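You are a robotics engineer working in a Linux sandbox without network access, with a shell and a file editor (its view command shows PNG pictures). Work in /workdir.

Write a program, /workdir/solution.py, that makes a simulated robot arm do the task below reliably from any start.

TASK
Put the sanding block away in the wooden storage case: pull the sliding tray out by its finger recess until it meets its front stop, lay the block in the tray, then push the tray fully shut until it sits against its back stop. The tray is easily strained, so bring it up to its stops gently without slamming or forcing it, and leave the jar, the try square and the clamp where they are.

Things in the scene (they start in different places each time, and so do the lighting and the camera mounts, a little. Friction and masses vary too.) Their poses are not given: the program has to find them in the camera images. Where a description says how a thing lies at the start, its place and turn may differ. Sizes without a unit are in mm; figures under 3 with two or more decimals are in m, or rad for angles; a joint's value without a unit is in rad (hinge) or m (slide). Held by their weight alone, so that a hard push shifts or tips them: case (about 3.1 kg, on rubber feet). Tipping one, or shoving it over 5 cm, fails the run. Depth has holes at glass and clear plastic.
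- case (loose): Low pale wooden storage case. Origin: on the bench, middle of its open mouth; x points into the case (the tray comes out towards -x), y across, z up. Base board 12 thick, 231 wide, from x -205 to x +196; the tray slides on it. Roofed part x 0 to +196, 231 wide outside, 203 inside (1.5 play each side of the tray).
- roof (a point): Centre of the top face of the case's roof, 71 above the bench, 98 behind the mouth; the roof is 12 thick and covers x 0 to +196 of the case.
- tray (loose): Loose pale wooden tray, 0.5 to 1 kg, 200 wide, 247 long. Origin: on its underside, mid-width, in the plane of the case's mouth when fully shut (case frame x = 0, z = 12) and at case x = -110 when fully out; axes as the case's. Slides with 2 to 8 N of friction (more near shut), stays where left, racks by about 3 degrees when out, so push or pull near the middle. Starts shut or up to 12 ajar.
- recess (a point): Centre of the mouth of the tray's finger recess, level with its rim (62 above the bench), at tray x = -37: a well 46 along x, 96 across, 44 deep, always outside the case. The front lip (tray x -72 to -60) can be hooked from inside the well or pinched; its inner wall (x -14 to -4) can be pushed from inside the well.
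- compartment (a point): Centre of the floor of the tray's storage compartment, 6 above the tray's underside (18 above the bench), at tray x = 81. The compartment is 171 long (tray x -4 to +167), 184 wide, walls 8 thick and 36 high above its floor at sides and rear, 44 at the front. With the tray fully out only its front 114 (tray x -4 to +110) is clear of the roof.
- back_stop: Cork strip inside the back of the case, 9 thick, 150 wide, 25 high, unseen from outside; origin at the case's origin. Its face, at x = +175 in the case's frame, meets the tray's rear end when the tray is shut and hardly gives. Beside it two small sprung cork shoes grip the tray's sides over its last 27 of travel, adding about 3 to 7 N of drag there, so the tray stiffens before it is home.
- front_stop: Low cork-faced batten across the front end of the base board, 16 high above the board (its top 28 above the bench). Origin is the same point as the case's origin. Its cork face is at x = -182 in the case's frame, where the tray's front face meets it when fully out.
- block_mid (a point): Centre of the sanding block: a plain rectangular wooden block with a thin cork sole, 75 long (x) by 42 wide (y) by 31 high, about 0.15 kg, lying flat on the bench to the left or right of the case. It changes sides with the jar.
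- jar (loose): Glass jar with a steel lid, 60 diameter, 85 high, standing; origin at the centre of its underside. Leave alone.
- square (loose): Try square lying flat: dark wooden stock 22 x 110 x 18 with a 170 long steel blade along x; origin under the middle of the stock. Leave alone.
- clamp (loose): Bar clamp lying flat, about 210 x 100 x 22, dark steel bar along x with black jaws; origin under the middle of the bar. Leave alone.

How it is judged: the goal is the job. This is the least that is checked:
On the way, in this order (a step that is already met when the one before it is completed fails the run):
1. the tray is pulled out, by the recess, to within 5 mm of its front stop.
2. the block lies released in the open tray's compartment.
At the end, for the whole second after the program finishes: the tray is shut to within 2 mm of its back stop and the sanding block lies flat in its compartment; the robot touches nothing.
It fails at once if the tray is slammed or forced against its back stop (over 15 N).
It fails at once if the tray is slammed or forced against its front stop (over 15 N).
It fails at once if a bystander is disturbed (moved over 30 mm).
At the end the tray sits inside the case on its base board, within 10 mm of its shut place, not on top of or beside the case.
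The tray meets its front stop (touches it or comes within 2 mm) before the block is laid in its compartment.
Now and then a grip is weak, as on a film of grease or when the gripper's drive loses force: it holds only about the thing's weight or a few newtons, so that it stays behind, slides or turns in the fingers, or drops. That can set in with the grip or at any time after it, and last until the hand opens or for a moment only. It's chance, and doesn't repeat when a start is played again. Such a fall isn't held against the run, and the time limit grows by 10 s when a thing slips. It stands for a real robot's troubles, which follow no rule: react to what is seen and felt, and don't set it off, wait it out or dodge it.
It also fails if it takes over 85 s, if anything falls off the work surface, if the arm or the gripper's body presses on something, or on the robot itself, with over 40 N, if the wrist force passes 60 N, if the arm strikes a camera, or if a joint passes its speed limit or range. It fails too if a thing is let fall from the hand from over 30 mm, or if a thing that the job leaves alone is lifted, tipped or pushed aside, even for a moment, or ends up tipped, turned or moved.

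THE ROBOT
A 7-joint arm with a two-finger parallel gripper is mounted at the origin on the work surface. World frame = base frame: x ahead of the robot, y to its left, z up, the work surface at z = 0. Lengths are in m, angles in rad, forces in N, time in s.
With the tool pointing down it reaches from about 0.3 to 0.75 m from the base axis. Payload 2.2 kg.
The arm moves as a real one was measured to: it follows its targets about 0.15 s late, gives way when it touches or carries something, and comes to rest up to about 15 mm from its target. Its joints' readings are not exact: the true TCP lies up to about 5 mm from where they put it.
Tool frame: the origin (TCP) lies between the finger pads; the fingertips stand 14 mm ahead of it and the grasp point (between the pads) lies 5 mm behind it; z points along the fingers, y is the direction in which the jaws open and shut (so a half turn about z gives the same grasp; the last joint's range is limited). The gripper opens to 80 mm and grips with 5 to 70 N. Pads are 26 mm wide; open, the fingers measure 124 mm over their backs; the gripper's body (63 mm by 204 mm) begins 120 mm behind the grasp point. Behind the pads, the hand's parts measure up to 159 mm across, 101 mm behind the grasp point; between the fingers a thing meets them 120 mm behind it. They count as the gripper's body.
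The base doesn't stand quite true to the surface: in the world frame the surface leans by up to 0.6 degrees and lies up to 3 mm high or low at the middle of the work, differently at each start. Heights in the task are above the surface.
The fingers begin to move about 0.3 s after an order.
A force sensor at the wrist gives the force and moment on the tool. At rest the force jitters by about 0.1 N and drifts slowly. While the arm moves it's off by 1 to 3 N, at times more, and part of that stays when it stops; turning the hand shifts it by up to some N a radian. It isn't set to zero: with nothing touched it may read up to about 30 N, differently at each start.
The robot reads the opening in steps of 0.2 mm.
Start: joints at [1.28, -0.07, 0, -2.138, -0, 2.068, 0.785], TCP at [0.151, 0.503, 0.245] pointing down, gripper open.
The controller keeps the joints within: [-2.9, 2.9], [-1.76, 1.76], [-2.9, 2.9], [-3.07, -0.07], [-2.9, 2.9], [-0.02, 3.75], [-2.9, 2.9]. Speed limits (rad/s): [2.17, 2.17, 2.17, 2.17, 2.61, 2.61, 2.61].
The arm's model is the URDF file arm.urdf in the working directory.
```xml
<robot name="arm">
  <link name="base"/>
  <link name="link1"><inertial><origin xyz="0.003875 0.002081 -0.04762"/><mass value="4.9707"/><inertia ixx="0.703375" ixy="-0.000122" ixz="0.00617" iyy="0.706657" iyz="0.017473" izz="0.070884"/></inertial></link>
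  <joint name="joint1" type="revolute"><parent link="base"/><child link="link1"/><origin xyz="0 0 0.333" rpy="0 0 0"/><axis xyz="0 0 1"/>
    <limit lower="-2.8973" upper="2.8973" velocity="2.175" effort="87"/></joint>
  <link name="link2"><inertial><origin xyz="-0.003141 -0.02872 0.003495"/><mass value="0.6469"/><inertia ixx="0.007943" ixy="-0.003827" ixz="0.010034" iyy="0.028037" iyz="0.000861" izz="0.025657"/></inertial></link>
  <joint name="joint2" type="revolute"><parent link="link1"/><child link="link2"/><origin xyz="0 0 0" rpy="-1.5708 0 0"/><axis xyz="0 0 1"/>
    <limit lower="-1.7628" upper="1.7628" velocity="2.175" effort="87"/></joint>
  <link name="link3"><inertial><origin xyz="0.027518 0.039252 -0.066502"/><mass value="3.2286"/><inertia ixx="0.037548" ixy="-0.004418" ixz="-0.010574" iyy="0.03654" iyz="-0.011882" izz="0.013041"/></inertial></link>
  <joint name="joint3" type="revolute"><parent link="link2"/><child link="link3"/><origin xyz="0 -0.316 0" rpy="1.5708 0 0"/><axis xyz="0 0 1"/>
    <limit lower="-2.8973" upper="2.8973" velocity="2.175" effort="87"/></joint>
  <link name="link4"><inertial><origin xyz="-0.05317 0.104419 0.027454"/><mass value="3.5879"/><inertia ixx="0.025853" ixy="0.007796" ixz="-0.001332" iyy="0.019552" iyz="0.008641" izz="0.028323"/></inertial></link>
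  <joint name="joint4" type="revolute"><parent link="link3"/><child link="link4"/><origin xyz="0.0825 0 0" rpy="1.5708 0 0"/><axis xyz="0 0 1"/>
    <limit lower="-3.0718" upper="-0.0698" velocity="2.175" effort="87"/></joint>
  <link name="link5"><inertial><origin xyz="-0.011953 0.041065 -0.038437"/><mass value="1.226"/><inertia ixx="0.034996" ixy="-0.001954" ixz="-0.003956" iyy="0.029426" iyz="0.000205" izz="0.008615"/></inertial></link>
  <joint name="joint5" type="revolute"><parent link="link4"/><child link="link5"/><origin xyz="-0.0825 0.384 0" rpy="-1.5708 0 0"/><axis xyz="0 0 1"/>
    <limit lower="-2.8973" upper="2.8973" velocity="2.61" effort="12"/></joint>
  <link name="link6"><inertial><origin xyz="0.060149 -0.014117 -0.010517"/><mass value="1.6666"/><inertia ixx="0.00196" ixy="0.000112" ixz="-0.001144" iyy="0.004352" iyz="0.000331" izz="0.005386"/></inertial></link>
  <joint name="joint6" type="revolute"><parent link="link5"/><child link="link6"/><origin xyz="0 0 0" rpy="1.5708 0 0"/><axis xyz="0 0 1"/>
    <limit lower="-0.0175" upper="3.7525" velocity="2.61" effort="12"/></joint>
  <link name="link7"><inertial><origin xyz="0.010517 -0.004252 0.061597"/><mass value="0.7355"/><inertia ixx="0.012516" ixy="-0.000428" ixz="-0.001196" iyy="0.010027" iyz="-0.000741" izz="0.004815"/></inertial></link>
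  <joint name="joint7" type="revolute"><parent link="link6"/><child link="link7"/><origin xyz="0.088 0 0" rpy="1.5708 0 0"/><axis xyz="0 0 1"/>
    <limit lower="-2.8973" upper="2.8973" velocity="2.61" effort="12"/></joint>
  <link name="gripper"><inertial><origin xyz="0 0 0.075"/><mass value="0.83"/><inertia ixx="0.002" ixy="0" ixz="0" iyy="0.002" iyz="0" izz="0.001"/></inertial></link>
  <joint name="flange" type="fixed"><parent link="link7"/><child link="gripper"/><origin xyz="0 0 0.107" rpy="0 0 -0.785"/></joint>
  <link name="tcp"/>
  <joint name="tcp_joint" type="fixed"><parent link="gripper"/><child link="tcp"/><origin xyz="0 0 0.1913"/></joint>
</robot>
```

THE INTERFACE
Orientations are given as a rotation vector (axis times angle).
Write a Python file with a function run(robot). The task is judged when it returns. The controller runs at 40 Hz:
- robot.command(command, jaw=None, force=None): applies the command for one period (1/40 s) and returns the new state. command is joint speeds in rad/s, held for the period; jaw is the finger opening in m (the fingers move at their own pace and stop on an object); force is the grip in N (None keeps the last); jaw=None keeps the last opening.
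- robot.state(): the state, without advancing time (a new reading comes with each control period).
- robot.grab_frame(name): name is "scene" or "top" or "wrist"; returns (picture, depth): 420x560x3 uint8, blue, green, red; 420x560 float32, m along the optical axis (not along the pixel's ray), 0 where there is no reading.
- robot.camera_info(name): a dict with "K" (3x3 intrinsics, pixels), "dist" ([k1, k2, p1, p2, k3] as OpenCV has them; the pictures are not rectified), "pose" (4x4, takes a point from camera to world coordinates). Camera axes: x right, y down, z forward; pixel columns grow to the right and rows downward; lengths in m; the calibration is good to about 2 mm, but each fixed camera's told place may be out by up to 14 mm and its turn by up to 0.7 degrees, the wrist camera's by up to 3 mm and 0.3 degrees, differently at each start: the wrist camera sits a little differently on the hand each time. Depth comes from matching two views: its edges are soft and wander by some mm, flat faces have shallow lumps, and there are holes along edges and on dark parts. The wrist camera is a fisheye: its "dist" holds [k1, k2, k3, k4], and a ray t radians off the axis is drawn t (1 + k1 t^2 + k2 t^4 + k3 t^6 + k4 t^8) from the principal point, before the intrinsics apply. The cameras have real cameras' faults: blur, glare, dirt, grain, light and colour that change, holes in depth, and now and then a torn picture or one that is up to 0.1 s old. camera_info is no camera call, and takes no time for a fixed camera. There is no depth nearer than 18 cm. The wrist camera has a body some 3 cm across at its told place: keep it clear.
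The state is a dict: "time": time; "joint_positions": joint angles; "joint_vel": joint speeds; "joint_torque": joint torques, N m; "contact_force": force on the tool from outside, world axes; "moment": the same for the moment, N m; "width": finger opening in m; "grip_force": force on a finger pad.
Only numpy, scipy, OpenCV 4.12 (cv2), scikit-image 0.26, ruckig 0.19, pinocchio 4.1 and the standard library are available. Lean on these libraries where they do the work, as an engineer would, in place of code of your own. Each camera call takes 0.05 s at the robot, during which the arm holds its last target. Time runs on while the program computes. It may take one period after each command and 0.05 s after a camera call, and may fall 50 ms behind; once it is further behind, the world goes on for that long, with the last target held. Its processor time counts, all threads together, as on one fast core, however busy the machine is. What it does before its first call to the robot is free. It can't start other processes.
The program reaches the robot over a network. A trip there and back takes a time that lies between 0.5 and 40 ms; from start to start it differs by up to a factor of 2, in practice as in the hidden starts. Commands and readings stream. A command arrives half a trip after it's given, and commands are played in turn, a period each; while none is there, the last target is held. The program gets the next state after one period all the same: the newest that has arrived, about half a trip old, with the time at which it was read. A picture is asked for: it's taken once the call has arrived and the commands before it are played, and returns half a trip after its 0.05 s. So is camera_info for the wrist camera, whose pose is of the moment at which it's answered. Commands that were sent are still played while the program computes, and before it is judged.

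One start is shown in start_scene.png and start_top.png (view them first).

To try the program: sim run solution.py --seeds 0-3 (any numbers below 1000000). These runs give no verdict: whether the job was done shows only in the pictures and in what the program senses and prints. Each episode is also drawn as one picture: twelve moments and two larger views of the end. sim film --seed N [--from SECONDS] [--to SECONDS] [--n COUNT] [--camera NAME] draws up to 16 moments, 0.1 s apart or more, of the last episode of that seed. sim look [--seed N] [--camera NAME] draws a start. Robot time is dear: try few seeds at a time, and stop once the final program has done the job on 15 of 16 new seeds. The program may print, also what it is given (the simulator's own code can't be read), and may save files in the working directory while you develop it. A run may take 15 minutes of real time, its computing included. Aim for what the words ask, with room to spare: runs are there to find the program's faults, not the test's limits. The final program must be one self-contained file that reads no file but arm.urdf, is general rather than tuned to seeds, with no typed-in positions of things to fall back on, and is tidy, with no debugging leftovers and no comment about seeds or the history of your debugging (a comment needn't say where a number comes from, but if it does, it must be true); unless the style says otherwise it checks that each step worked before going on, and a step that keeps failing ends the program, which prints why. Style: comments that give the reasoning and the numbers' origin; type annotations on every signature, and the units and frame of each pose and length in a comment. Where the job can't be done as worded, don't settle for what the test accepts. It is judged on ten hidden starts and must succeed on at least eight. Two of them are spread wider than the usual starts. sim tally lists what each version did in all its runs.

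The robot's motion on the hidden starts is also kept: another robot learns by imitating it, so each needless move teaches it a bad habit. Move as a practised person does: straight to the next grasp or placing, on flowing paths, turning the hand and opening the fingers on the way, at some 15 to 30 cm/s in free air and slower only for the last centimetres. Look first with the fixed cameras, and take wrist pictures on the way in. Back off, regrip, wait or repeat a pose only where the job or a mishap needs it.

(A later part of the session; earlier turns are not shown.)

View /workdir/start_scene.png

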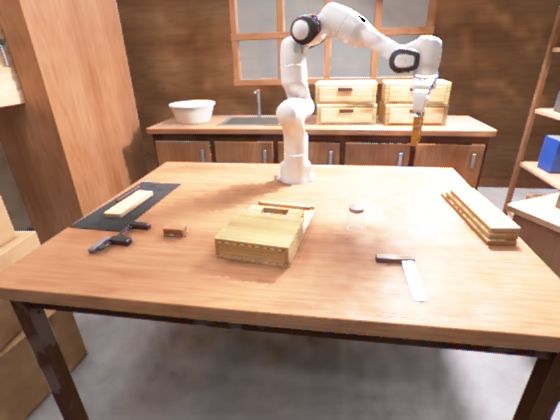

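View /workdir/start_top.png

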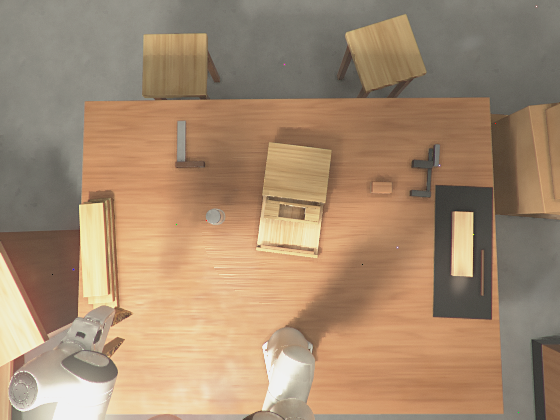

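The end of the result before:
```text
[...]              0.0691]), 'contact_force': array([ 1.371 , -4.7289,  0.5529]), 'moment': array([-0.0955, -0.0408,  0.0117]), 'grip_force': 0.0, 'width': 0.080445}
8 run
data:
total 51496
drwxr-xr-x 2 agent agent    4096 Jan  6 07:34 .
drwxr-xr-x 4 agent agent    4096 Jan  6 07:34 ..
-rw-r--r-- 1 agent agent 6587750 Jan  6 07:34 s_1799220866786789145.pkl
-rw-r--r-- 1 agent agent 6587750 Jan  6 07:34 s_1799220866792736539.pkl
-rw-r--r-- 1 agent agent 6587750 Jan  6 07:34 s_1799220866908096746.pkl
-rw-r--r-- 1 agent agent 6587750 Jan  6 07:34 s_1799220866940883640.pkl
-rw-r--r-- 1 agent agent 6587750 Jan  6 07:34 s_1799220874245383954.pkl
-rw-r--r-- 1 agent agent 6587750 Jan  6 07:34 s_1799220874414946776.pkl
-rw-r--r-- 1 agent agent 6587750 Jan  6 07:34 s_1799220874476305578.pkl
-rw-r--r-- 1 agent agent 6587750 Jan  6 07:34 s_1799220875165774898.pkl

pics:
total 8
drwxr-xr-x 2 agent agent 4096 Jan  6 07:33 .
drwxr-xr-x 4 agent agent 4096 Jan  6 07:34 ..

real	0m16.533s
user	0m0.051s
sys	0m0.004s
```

```bash
cd /workdir; ls . pics; cat > v1.py <<'E'
import pickle,glob,cv2,numpy as np
def cloud(depth,info):
    v,u=np.mgrid[:420,:560]
    n=cv2.undistortPoints(np.stack([u,v],-1).reshape(-1,1,2).astype(np.float32),info['K'],np.array(info['dist'])).reshape(420,560,2)
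    P=np.dstack([n*depth[...,None],depth])
    return P@info['pose'][:3,:3].T+info['pose'][:3,3]
rows=[]
for f in sorted(glob.glob('data/s_*.pkl')):
    d=pickle.load(open(f,'rb'))
    (im,dp),info=d['top']
    P=cloud(dp,info)
    z=np.clip((P[...,2]+.02)/.11*255,0,255).astype(np.uint8)
    c=cv2.applyColorMap(z,cv2.COLORMAP_TURBO); c[dp==0]=0
    rows.append(np.hstack([im[90:310,110:470],c[90:310,110:470]]))
o=np.hstack([np.vstack(rows[:4]),np.vstack(rows[4:])])
cv2.imwrite('o.png',cv2.resize(o,None,fx=1.3,fy=1.3))
cv2.imwrite('o2.png',np.hstack([d['wrist'][0][0],cv2.applyColorMap(np.clip(d['wrist'][0][1]*400,0,255).astype(np.uint8),cv2.COLORMAP_TURBO)]))
E
python3 v1.py
```

View /workdir/o.png

View /workdir/o2.png

```text
.:
arm.urdf
data
pics
probe.py
start_scene.png
start_top.png

pics:
```

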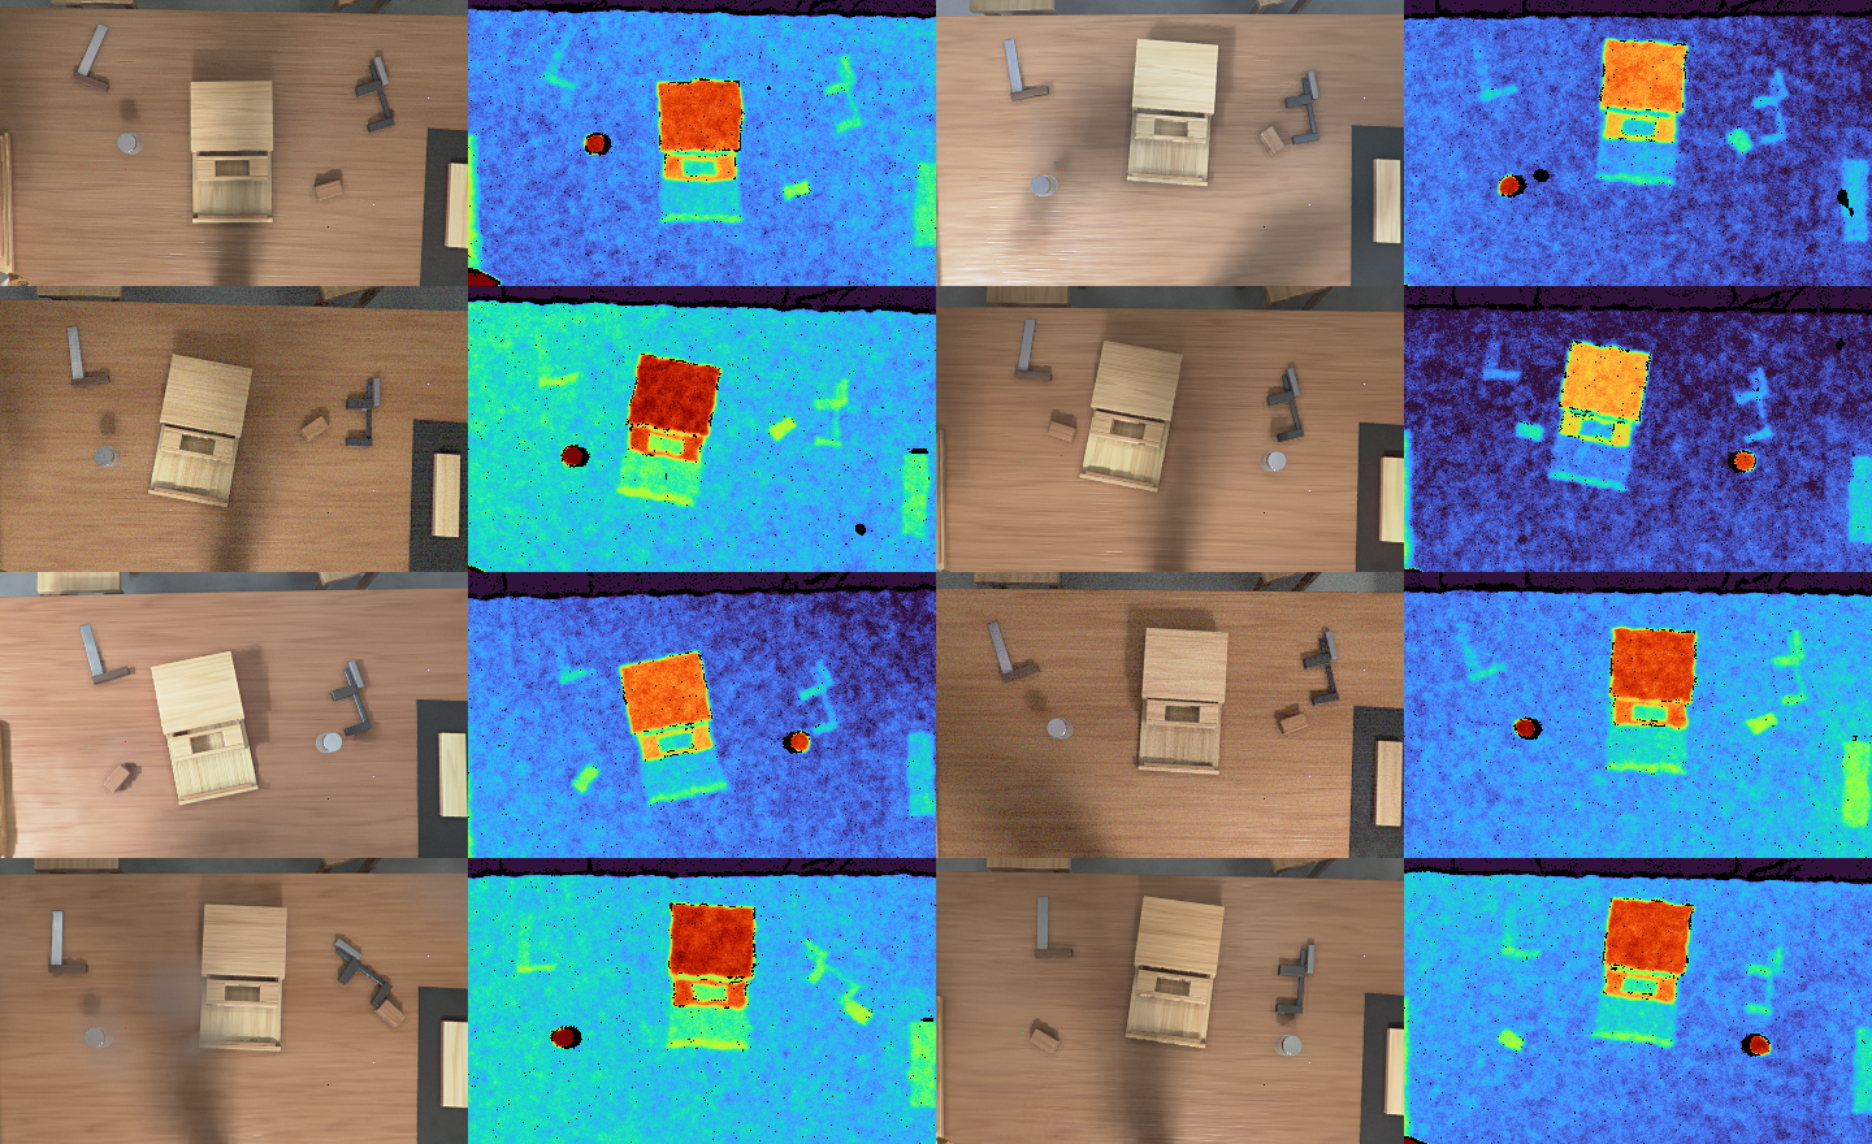

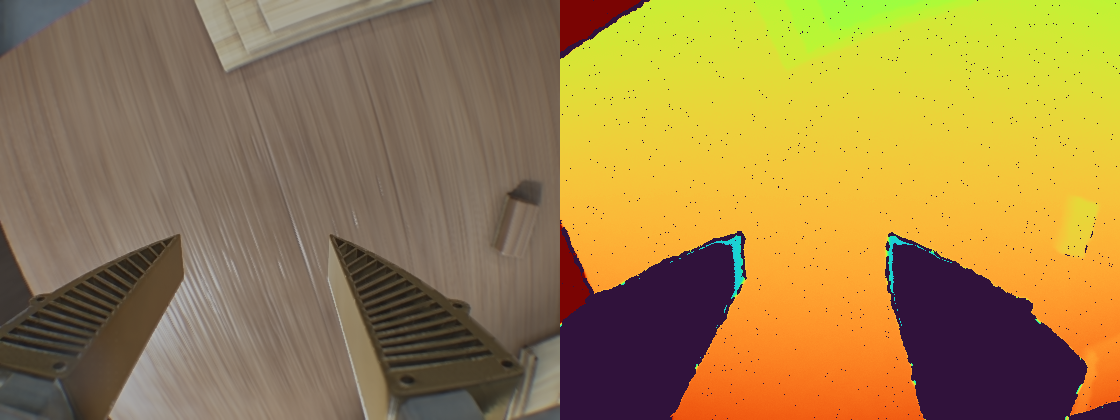

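```bash
cd /workdir; cat > probe2.py <<'E'
import numpy as np, pickle, time, cv2, pinocchio as pin
from ruckig import Ruckig, InputParameter, OutputParameter, Result
from scipy import ndimage as ndi
m=pin.buildModelFromUrdf('arm.urdf'); D=m.createData(); F=m.getFrameId('tcp')
def fk(q):
    pin.framesForwardKinematics(m,D,q); return D.oMf[F].homogeneous.copy()
def Rd(y): return np.array([[np.cos(y),np.sin(y),0],[np.sin(y),-np.cos(y),0],[0,0,-1]])
def ik(q,p):
    q=q.copy()
    for _ in range(3):
        T=fk(q); e=np.r_[p[:3]-T[:3,3],pin.log3(Rd(p[3])@T[:3,:3].T)]
        J=pin.computeFrameJacobian(m,D,q,F,pin.LOCAL_WORLD_ALIGNED)
        i=[0,1,3,4,5,6]; q[i]+=np.linalg.solve(J[:,i],e)
    return q
def cloud(depth,info):
    v,u=np.mgrid[:420,:560]
    n=cv2.undistortPoints(np.stack([u,v],-1).reshape(-1,1,2).astype(np.float32),info['K'],np.array(info['dist'])).reshape(420,560,2)
    return np.dstack([n*depth[...,None],depth])@info['pose'][:3,:3].T+info['pose'][:3,3]
def run(robot):
    log=[];fr=[]
    top=robot.grab_frame('top');ti=robot.camera_info('top')
    P=cloud(top[1],ti); ok=(top[1]>0)&(P[...,0]>.25)&(P[...,0]<.95)&(abs(P[...,1])<.5)
    A=np.c_[P[ok][:,:2],np.ones(ok.sum())]; z=P[ok][:,2]; w=abs(z-np.median(z))<.02
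    for _ in range(4):
        c=np.linalg.lstsq(A[w],z[w],rcond=None)[0]; w=abs(A@c-z)<.007
    H=P[...,2]-P[...,:2]@c[:2]-c[2]
    l,n=ndi.label(ndi.binary_opening(ndi.binary_closing(ok&(H>.06)),iterations=4)); k=np.argmax(np.bincount(l.ravel())[1:])+1
    ctr=P[(l==k)&ok].mean(0); print(ctr,c)
    s=robot.state(); q=s['joint_positions'].copy(); T=fk(q)
    otg=Ruckig(4,.025); I=InputParameter(4);O=OutputParameter(4)
    I.current_position=[*T[:3,3],np.arctan2(T[1,0],T[0,0])]
    I.max_acceleration=[.8,.8,.8,4];I.max_jerk=[5,5,5,25]
    def step(p,jaw=None):
        nonlocal q
        q2=ik(q,np.array(p)); s=robot.command((q2-q)*40,jaw=jaw); q=q2
        log.append((np.array(p),q.copy(),s))
    def go(p,v=.25,wait=20,jaw=None):
        I.target_position=list(p);I.max_velocity=[v,v,v,1.5]
        while True:
            r=otg.update(I,O);O.pass_to_input(I);step(O.new_position,jaw)
            if r==Result.Finished:break
        for _ in range(wait):step(p,jaw)
    def snap():
        a=robot.state();f=robot.grab_frame('wrist');b=robot.state();i=robot.camera_info('wrist');fr.append((f,i,a,b,robot.state()))
    x,y=ctr[0]-.135,ctr[1]
    go([x,y,.2,0],jaw=.03);snap()
    go([x,y,.12,0]);snap()
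    go([x-.1,y,.12,0],v=.08);snap()
    go([x-.12,y,.12,0],v=.01,jaw=0.0);snap()
    go([x-.1,y,.12,0],v=.01,jaw=.08);snap()
    go([x-.05,y-.27,.16,-1.3]);snap()
    sc=robot.grab_frame('scene')
    go([x-.05,y+.27,.16,1.3]);snap()
    pickle.dump(dict(log=log,fr=fr,top=(top,ti),scene=(sc,robot.camera_info('scene'))),open(f'data/p_{time.time_ns()}.pkl','wb'))
E
sim run probe2.py --seeds 0-1
cat > plot.py <<'E'
import numpy as np,cv2
def plot(t,panels,fn,W=1500,H=200):
    out=[]
    cols=[(0,0,220),(0,150,0),(220,0,0),(0,0,0),(200,0,200),(0,150,200),(150,150,0)]
    for name,Y in panels:
        Y=np.array(Y,float).reshape(len(t),-1); im=np.full((H,W,3),255,np.uint8)
        lo,hi=np.nanmin(Y),np.nanmax(Y); hi+=1e-9
        X=lambda a:60+(a-t[0])/(t[-1]-t[0])*(W-70); Yp=lambda a:H-15-(a-lo)/(hi-lo)*(H-30)
        st=10**np.floor(np.log10((hi-lo)/2)); st*= 5 if (hi-lo)/st>15 else 2 if (hi-lo)/st>8 else 1
        for v in np.arange(np.ceil(lo/st)*st,hi,st):
            cv2.line(im,(60,int(Yp(v))),(W,int(Yp(v))),(220,220,220));cv2.putText(im,f'{v:.4g}',(2,int(Yp(v))+4),0,.4,(0,0,0))
        for v in np.arange(np.ceil(t[0]),t[-1]):
            cv2.line(im,(int(X(v)),0),(int(X(v)),H),(220,220,220));cv2.putText(im,f'{v:.0f}',(int(X(v)),H-2),0,.4,(0,0,0))
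        for j in range(Y.shape[1]): cv2.polylines(im,[np.c_[X(np.array(t)),Yp(Y[:,j])].astype(np.int32)],False,cols[j],1,cv2.LINE_AA)
        cv2.putText(im,name,(70,14),0,.5,(0,0,0)); out.append(im)
    cv2.imwrite(fn,np.vstack(out))
E
cat > v2.py <<'E'
from probe2 import *
from plot import plot
import glob
np.set_printoptions(precision=4,suppress=True)
pan=[]
f=sorted(glob.glob('data/p_*'))
d=pickle.load(open(f[0],'rb'));L=d['log']
t=[l[2]['time'] for l in L];p=np.array([l[0] for l in L]);T=np.array([fk(l[2]['joint_positions']) for l in L])
plot(t,[('pos',np.c_[p[:,:3],T[:,:3,3]]),('err mm',np.clip((T[:,:3,3]-p[:,:3])*1e3,-20,20)),('qerr mrad',np.clip([1e3*(l[2]['joint_positions']-l[1]) for l in L],-30,30)),('tilt',T[:,:2,2]*57.3),('F',[l[2]['contact_force']-L[0][2]['contact_force'] for l in L]),('w',[l[2]['width'] for l in L])],'o.png')
for f_,i,a,b,c in d['fr']:
    print(a['time'],b['time'],c['time']); print((np.linalg.inv(fk(c['joint_positions']))@i['pose'])[:3].ravel())
cv2.imwrite('o2.png',np.vstack([np.hstack([d['fr'][k][0][0] for k in ks]) for ks in ([0,1,2],[3,5,6])]))
E
python3 v2.py
```

View /workdir/o.png

View /workdir/o2.png

```text
seed 0: ran (18.76 s)
  peaks (forces smoothed over 0.04 s; joint_speed as a share of its limit): {'wrist_N': 2.01, 'joint_speed': 0.33}
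  printed:
    [ 0.73196931 -0.05823042  0.07876273] [-0.00268497  0.0080035   0.01073041]
seed 1: ran (18.14 s)
  peaks (forces smoothed over 0.04 s; joint_speed as a share of its limit): {'wrist_N': 2.02, 'joint_speed': 0.33}
  printed:
    [0.61847708 0.09577362 0.06556993] [-0.01235896  0.00976783  0.00146716]
seed 0 drawn, picture: /workdir/pics/film_10_0.png
seed 1 drawn, picture: /workdir/pics/film_10_1.png
2 run
2.65 2.7 2.7
[-0.0004 -0.9692 -0.2463  0.0718  1.     -0.0005  0.0004  0.0121 -0.0005
 -0.2463  0.9692 -0.1734]
4.025 4.075 4.075
[-0.0004 -0.9692 -0.2463  0.0718  1.     -0.0005  0.0004  0.0121 -0.0005
 -0.2463  0.9692 -0.1735]
6.1 6.1583 6.1583
[-0.0004 -0.9692 -0.2463  0.0718  1.     -0.0005  0.0004  0.0121 -0.0005
 -0.2463  0.9692 -0.1735]
8.7583 8.8083 8.8083
[-0.0004 -0.9692 -0.2463  0.0718  1.     -0.0005  0.0004  0.0121 -0.0005
 -0.2463  0.9692 -0.1735]
11.4083 11.4583 11.4583
[-0.0004 -0.9692 -0.2463  0.0718  1.     -0.0005  0.0004  0.0121 -0.0005
 -0.2463  0.9692 -0.1735]
13.5333 13.5833 13.5833
[-0.0004 -0.9692 -0.2463  0.0718  1.     -0.0005  0.0004  0.0121 -0.0005
 -0.2463  0.9692 -0.1734]
16.7833 16.8333 16.8417
[-0.0004 -0.9692 -0.2463  0.0718  1.     -0.0005  0.0004  0.0121 -0.0005
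 -0.2463  0.9692 -0.1734]
```

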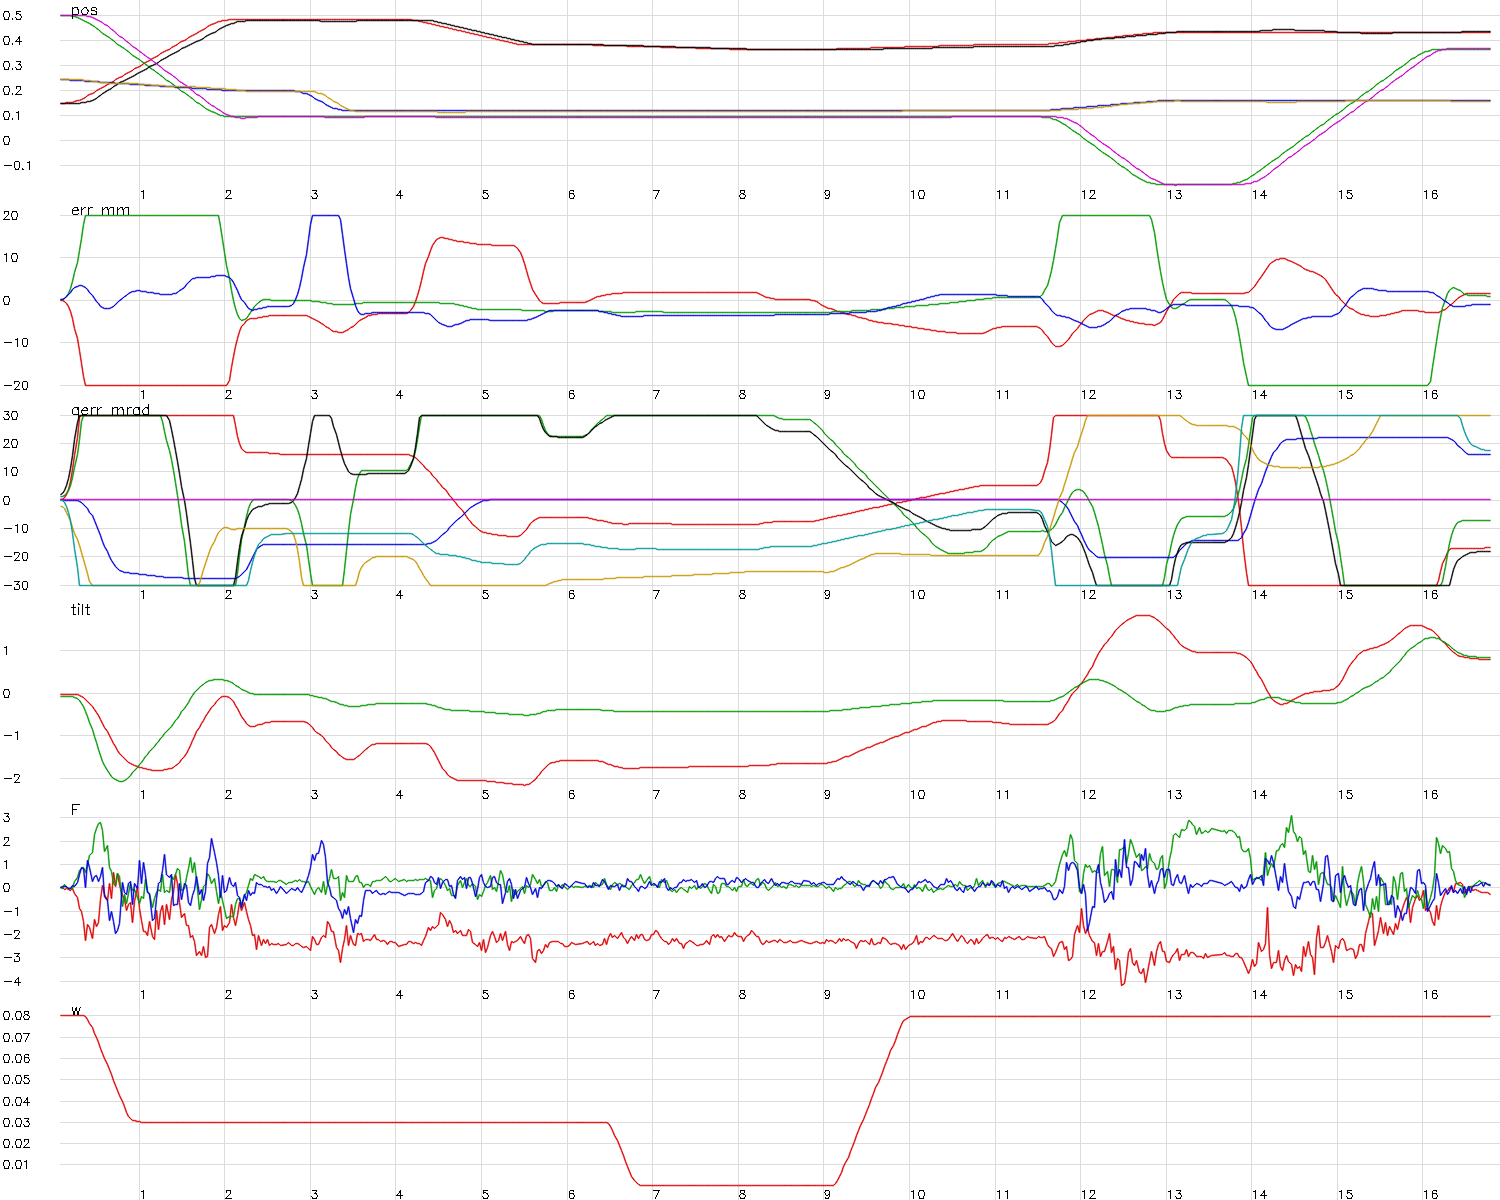

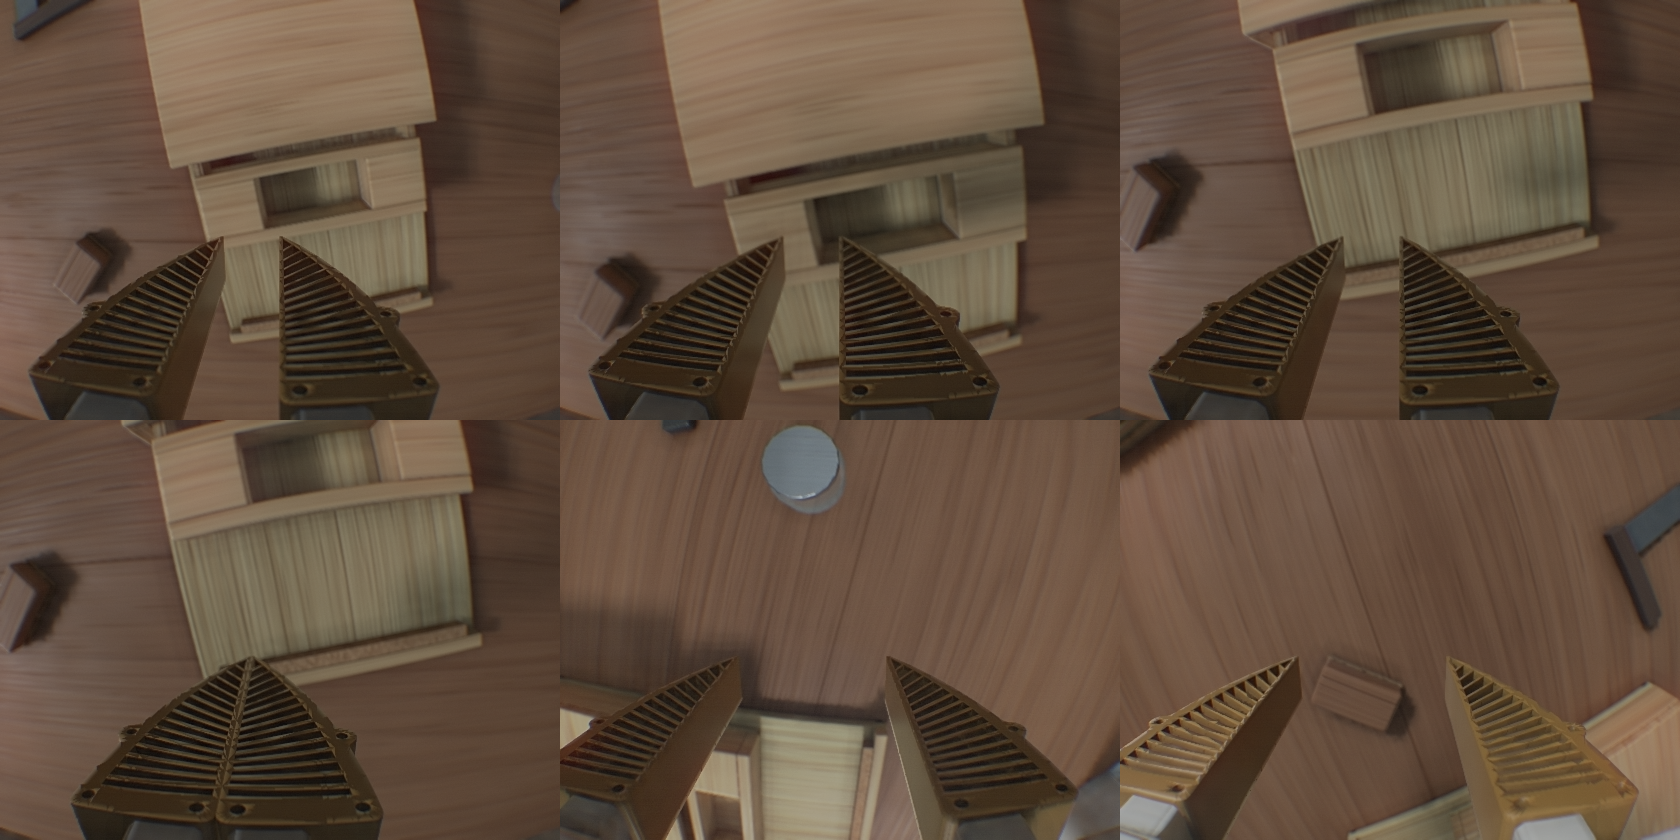

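```bash
cd /workdir; cat > v3.py <<'E'
from probe2 import *
import glob
np.set_printoptions(precision=4,suppress=True)
rows=[]
for f in sorted(glob.glob('data/p_*')):
  d=pickle.load(open(f,'rb'));row=[]
  for k in (0,1,2,5,6):
    (im,dp),i,a,b,c=d['fr'][k]
    v,u=np.mgrid[:420,:560]
    n=cv2.fisheye.undistortPoints(np.stack([u,v],-1).reshape(-1,1,2).astype(np.float64),i['K'],np.array(i['dist'])).reshape(420,560,2)
    P=np.dstack([n*dp[...,None],dp])@i['pose'][:3,:3].T+i['pose'][:3,3]
    ok=dp>0
    A=np.c_[P[ok][:,:2],np.ones(ok.sum())]; z=P[ok][:,2]; w=abs(z)<.008
    for _ in range(4):
        cc=np.linalg.lstsq(A[w],z[w],rcond=None)[0]; w=abs(A@cc-z)<.004
    H=P[...,2]-P[...,:2]@cc[:2]-cc[2]
    print(k,cc,'z at .5,0',cc@[.5,0,1],np.std(H[ok][w]),[np.median(H[ok&(abs(H-h)<.004)]).round(4) for h in (.012,.031,.062,.071)])
    c=cv2.applyColorMap(np.clip((H+.01)/.09*255,0,255).astype(np.uint8),cv2.COLORMAP_TURBO);c[~ok]=0
    if k in(0,1,6):row.append(c)
    if k in (3,):pass
  rows.append(np.hstack(row))
cv2.imwrite('o.png',np.vstack(rows))
E
python3 v3.py 2>/dev/null
```

View /workdir/o.png

View /workdir/pics/film_10_0.png

```text
0 [-0.012  -0.0011  0.0094] z at .5,0 0.003381133105984881 0.0008648954861913218 [np.float64(0.0123), np.float64(0.0301), np.float64(0.0623), np.float64(0.0714)]
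1 [-0.0121 -0.0012  0.0095] z at .5,0 0.0034981035960465826 0.0007863533961296337 [np.float64(0.0123), np.float64(0.0302), np.float64(0.0622), np.float64(0.0714)]
2 [-0.0126 -0.0001  0.009 ] z at .5,0 0.0027014150479045705 0.0007764810165684734 [np.float64(0.0123), np.float64(0.0289), np.float64(0.0623), np.float64(0.0712)]
5 [-0.0103  0.0012  0.0087] z at .5,0 0.003558926812994974 0.0007999396226405612 [np.float64(0.0123), np.float64(0.0286), np.float64(0.0621), np.float64(0.0712)]
6 [-0.0088 -0.0055  0.0098] z at .5,0 0.005373806521064437 0.0008095048702904747 [np.float64(0.0116), np.float64(0.0309), np.float64(0.062), np.float64(0.0713)]
0 [-0.0036  0.0064  0.0107] z at .5,0 0.008858681131522961 0.0008419811732726165 [np.float64(0.0123), np.float64(0.0288), np.float64(0.062), np.float64(0.071)]
1 [-0.0036  0.0071  0.0105] z at .5,0 0.008679858031473734 0.0007582461584379671 [np.float64(0.0123), np.float64(0.0289), np.float64(0.0619), np.float64(0.071)]
2 [-0.0038  0.0084  0.0099] z at .5,0 0.008017815572292602 0.0007575571703372964 [np.float64(0.0123), np.float64(0.0288), np.float64(0.062), np.float64(0.0709)]
5 [-0.0001  0.0046  0.0083] z at .5,0 0.008226423919858453 0.000913085998111385 [np.float64(0.0125), np.float64(0.0303), np.float64(0.062), np.float64(0.0711)]
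6 [-0.0046  0.0017  0.0115] z at .5,0 0.00925773846604156 0.0007913613254749408 [np.float64(0.0121), np.float64(0.0286), np.float64(0.0619), np.float64(0.071)]
```

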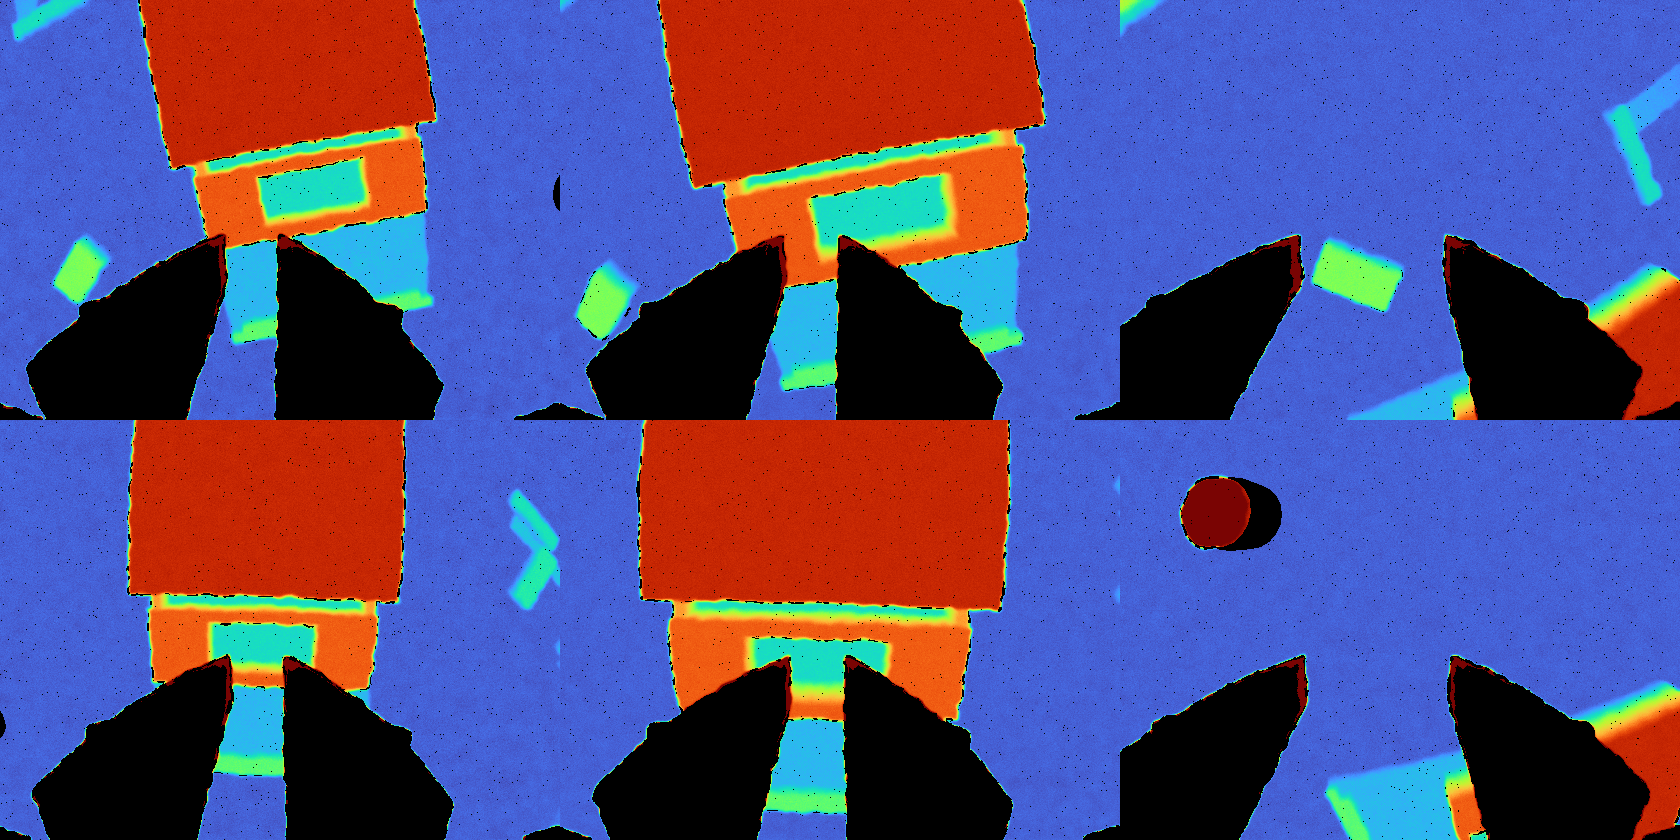

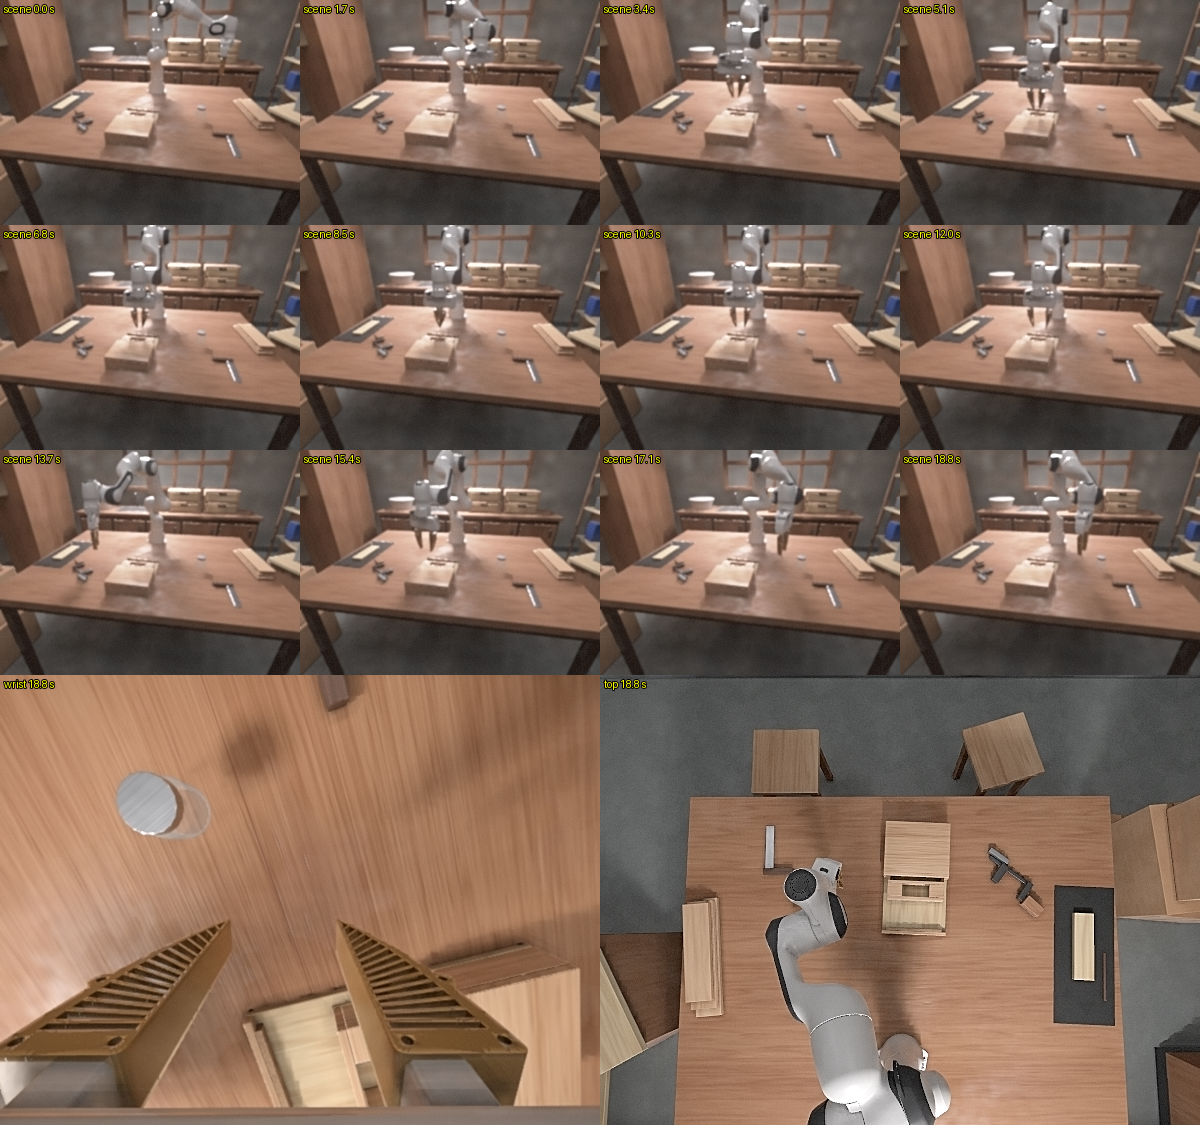

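```bash
cd /workdir; cat > v4.py <<'E'
from probe2 import *
from plot import plot
import glob
from scipy.optimize import least_squares
np.set_printoptions(precision=3,suppress=True,linewidth=160)
for f in sorted(glob.glob('data/p_*')):
  L=pickle.load(open(f,'rb'))['log']
  t=np.array([l[2]['time'] for l in L]);qt=np.array([l[1] for l in L]);q=np.array([l[2]['joint_positions'] for l in L]);v=np.array([l[2]['joint_vel'] for l in L]);tau=np.array([l[2]['joint_torque'] for l in L])
  p=np.array([l[0] for l in L]);P=np.array([fk(a)[:3,3] for a in q])
  for dl in range(0,7):
    for tc in (.025,.05,.08,.11,.15):
      r=p[0,:3].copy();E=[]
      for k in range(len(t)):
        r+=(p[max(k-dl,0),:3]-r)*(.025/(tc+.025));E.append(P[k]-r)
      print(f'{np.sqrt(np.mean(np.square(E)))*1e3:.1f}',end=' ')
    print(' delay',dl)
  J=np.array([pin.computeFrameJacobian(m,D,a,F,pin.LOCAL_WORLD_ALIGNED) for a in q])
  vt=np.gradient(qt,axis=0)*40
  e=qt-.15*vt-q
  # friction state from the commanded motion
  for w in (.005,.01,.02):
    s=np.zeros(7);S=[]
    for k in range(len(t)):
      s=np.clip(s+vt[max(k-2,0)]*.025/w,-1,1);S.append(s)
    S=np.array(S)
    def pred(x):
      K=np.diag([40,30,50,25,35,25,10.])+np.einsum('nij,i,nik->njk',J,np.r_[[x[7]]*3,[x[8]]*3],J)
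      return np.linalg.solve(K,(S*x[:7]+x[9:16])[...,None])[...,0]
    def res(x):
      d=e-pred(x);return np.r_[d.ravel()*.3,np.einsum('nij,nj->ni',J[:,:3],d).ravel()]
    r=least_squares(res,np.r_[np.ones(7)*.5,400,15,np.zeros(7)],loss='soft_l1',f_scale=.002)
    print(w,r.x,'cart rms',np.einsum('nij,nj->ni',J[:,:3],e).std(0)*1e3,np.einsum('nij,nj->ni',J[:,:3],e-pred(r.x)).std(0)*1e3)
plot(t,[(f'j{j+1}',np.c_[e[:,j],pred(r.x)[:,j]]*1e3) for j in (0,1,3,5,6)],'o.png')
E
python3 v4.py
```

```text
10.7 8.7 6.4 4.5 3.7  delay 0
8.7 6.7 4.7 3.5 4.4  delay 1
6.7 4.9 3.4 3.6 5.9  delay 2
4.9 3.5 3.3 4.8 7.6  delay 3
3.4 3.1 4.4 6.5 9.5  delay 4
3.1 4.1 6.1 8.4 11.5  delay 5
4.1 5.7 8.0 10.4 13.5  delay 6
0.005 [      0.833       1.104 -100442.719       0.225    -308.153       0.906       0.212     845.674      -0.095       0.215      -1.184       0.492       0.98
      -0.017       0.358      -0.029] cart rms [4.599 2.658 2.794] [3.845 2.669 2.502]
0.01 [    0.965     1.163  2219.923     0.234 -1180.661     0.927     0.483   745.184     3.627     0.044    -1.1       0.405     0.845    -0.153     0.301
    -0.234] cart rms [4.599 2.658 2.794] [3.601 2.627 2.423]
0.02 [     0.994      1.17  -35898.752      0.31   -3181.901      0.887      0.583    659.733      4.98      -0.058     -0.991      0.349      0.766     -0.247
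      0.27      -0.315] cart rms [4.599 2.658 2.794] [3.476 2.616 2.27 ]
11.2 9.1 6.6 4.6 3.8  delay 0
9.1 7.0 4.8 3.5 4.6  delay 1
6.9 5.0 3.5 3.7 6.2  delay 2
5.0 3.5 3.4 5.0 8.1  delay 3
3.5 3.2 4.6 6.9 10.2  delay 4
3.1 4.3 6.5 8.9 12.3  delay 5
4.3 6.1 8.5 11.1 14.4  delay 6
0.005 [     0.895      1.448 133023.137      0.172    -24.392      0.471      0.033   1166.91      -5.92      -0.131     -1.448      0.478      1.015     -0.065
      0.609     -0.01 ] cart rms [4.375 2.719 2.871] [4.065 3.025 2.309]
0.01 [ 1.172e+00  2.046e+00  7.089e+09 -1.116e-01  1.432e+03  1.139e+00  4.307e-01  1.226e+03  2.779e+01  4.986e-01 -1.822e+00  8.509e-01  1.351e+00  2.388e-01
  7.245e-01  4.000e-02] cart rms [4.375 2.719 2.871] [3.723 2.949 2.349]
0.02 [  1.157   1.574 885.191   0.248 838.07    0.94    0.446 810.648   7.865   0.426  -1.057   0.757   0.743   0.073   0.298  -0.136] cart rms [4.375 2.719 2.871] [3.678 3.081 2.186]
```

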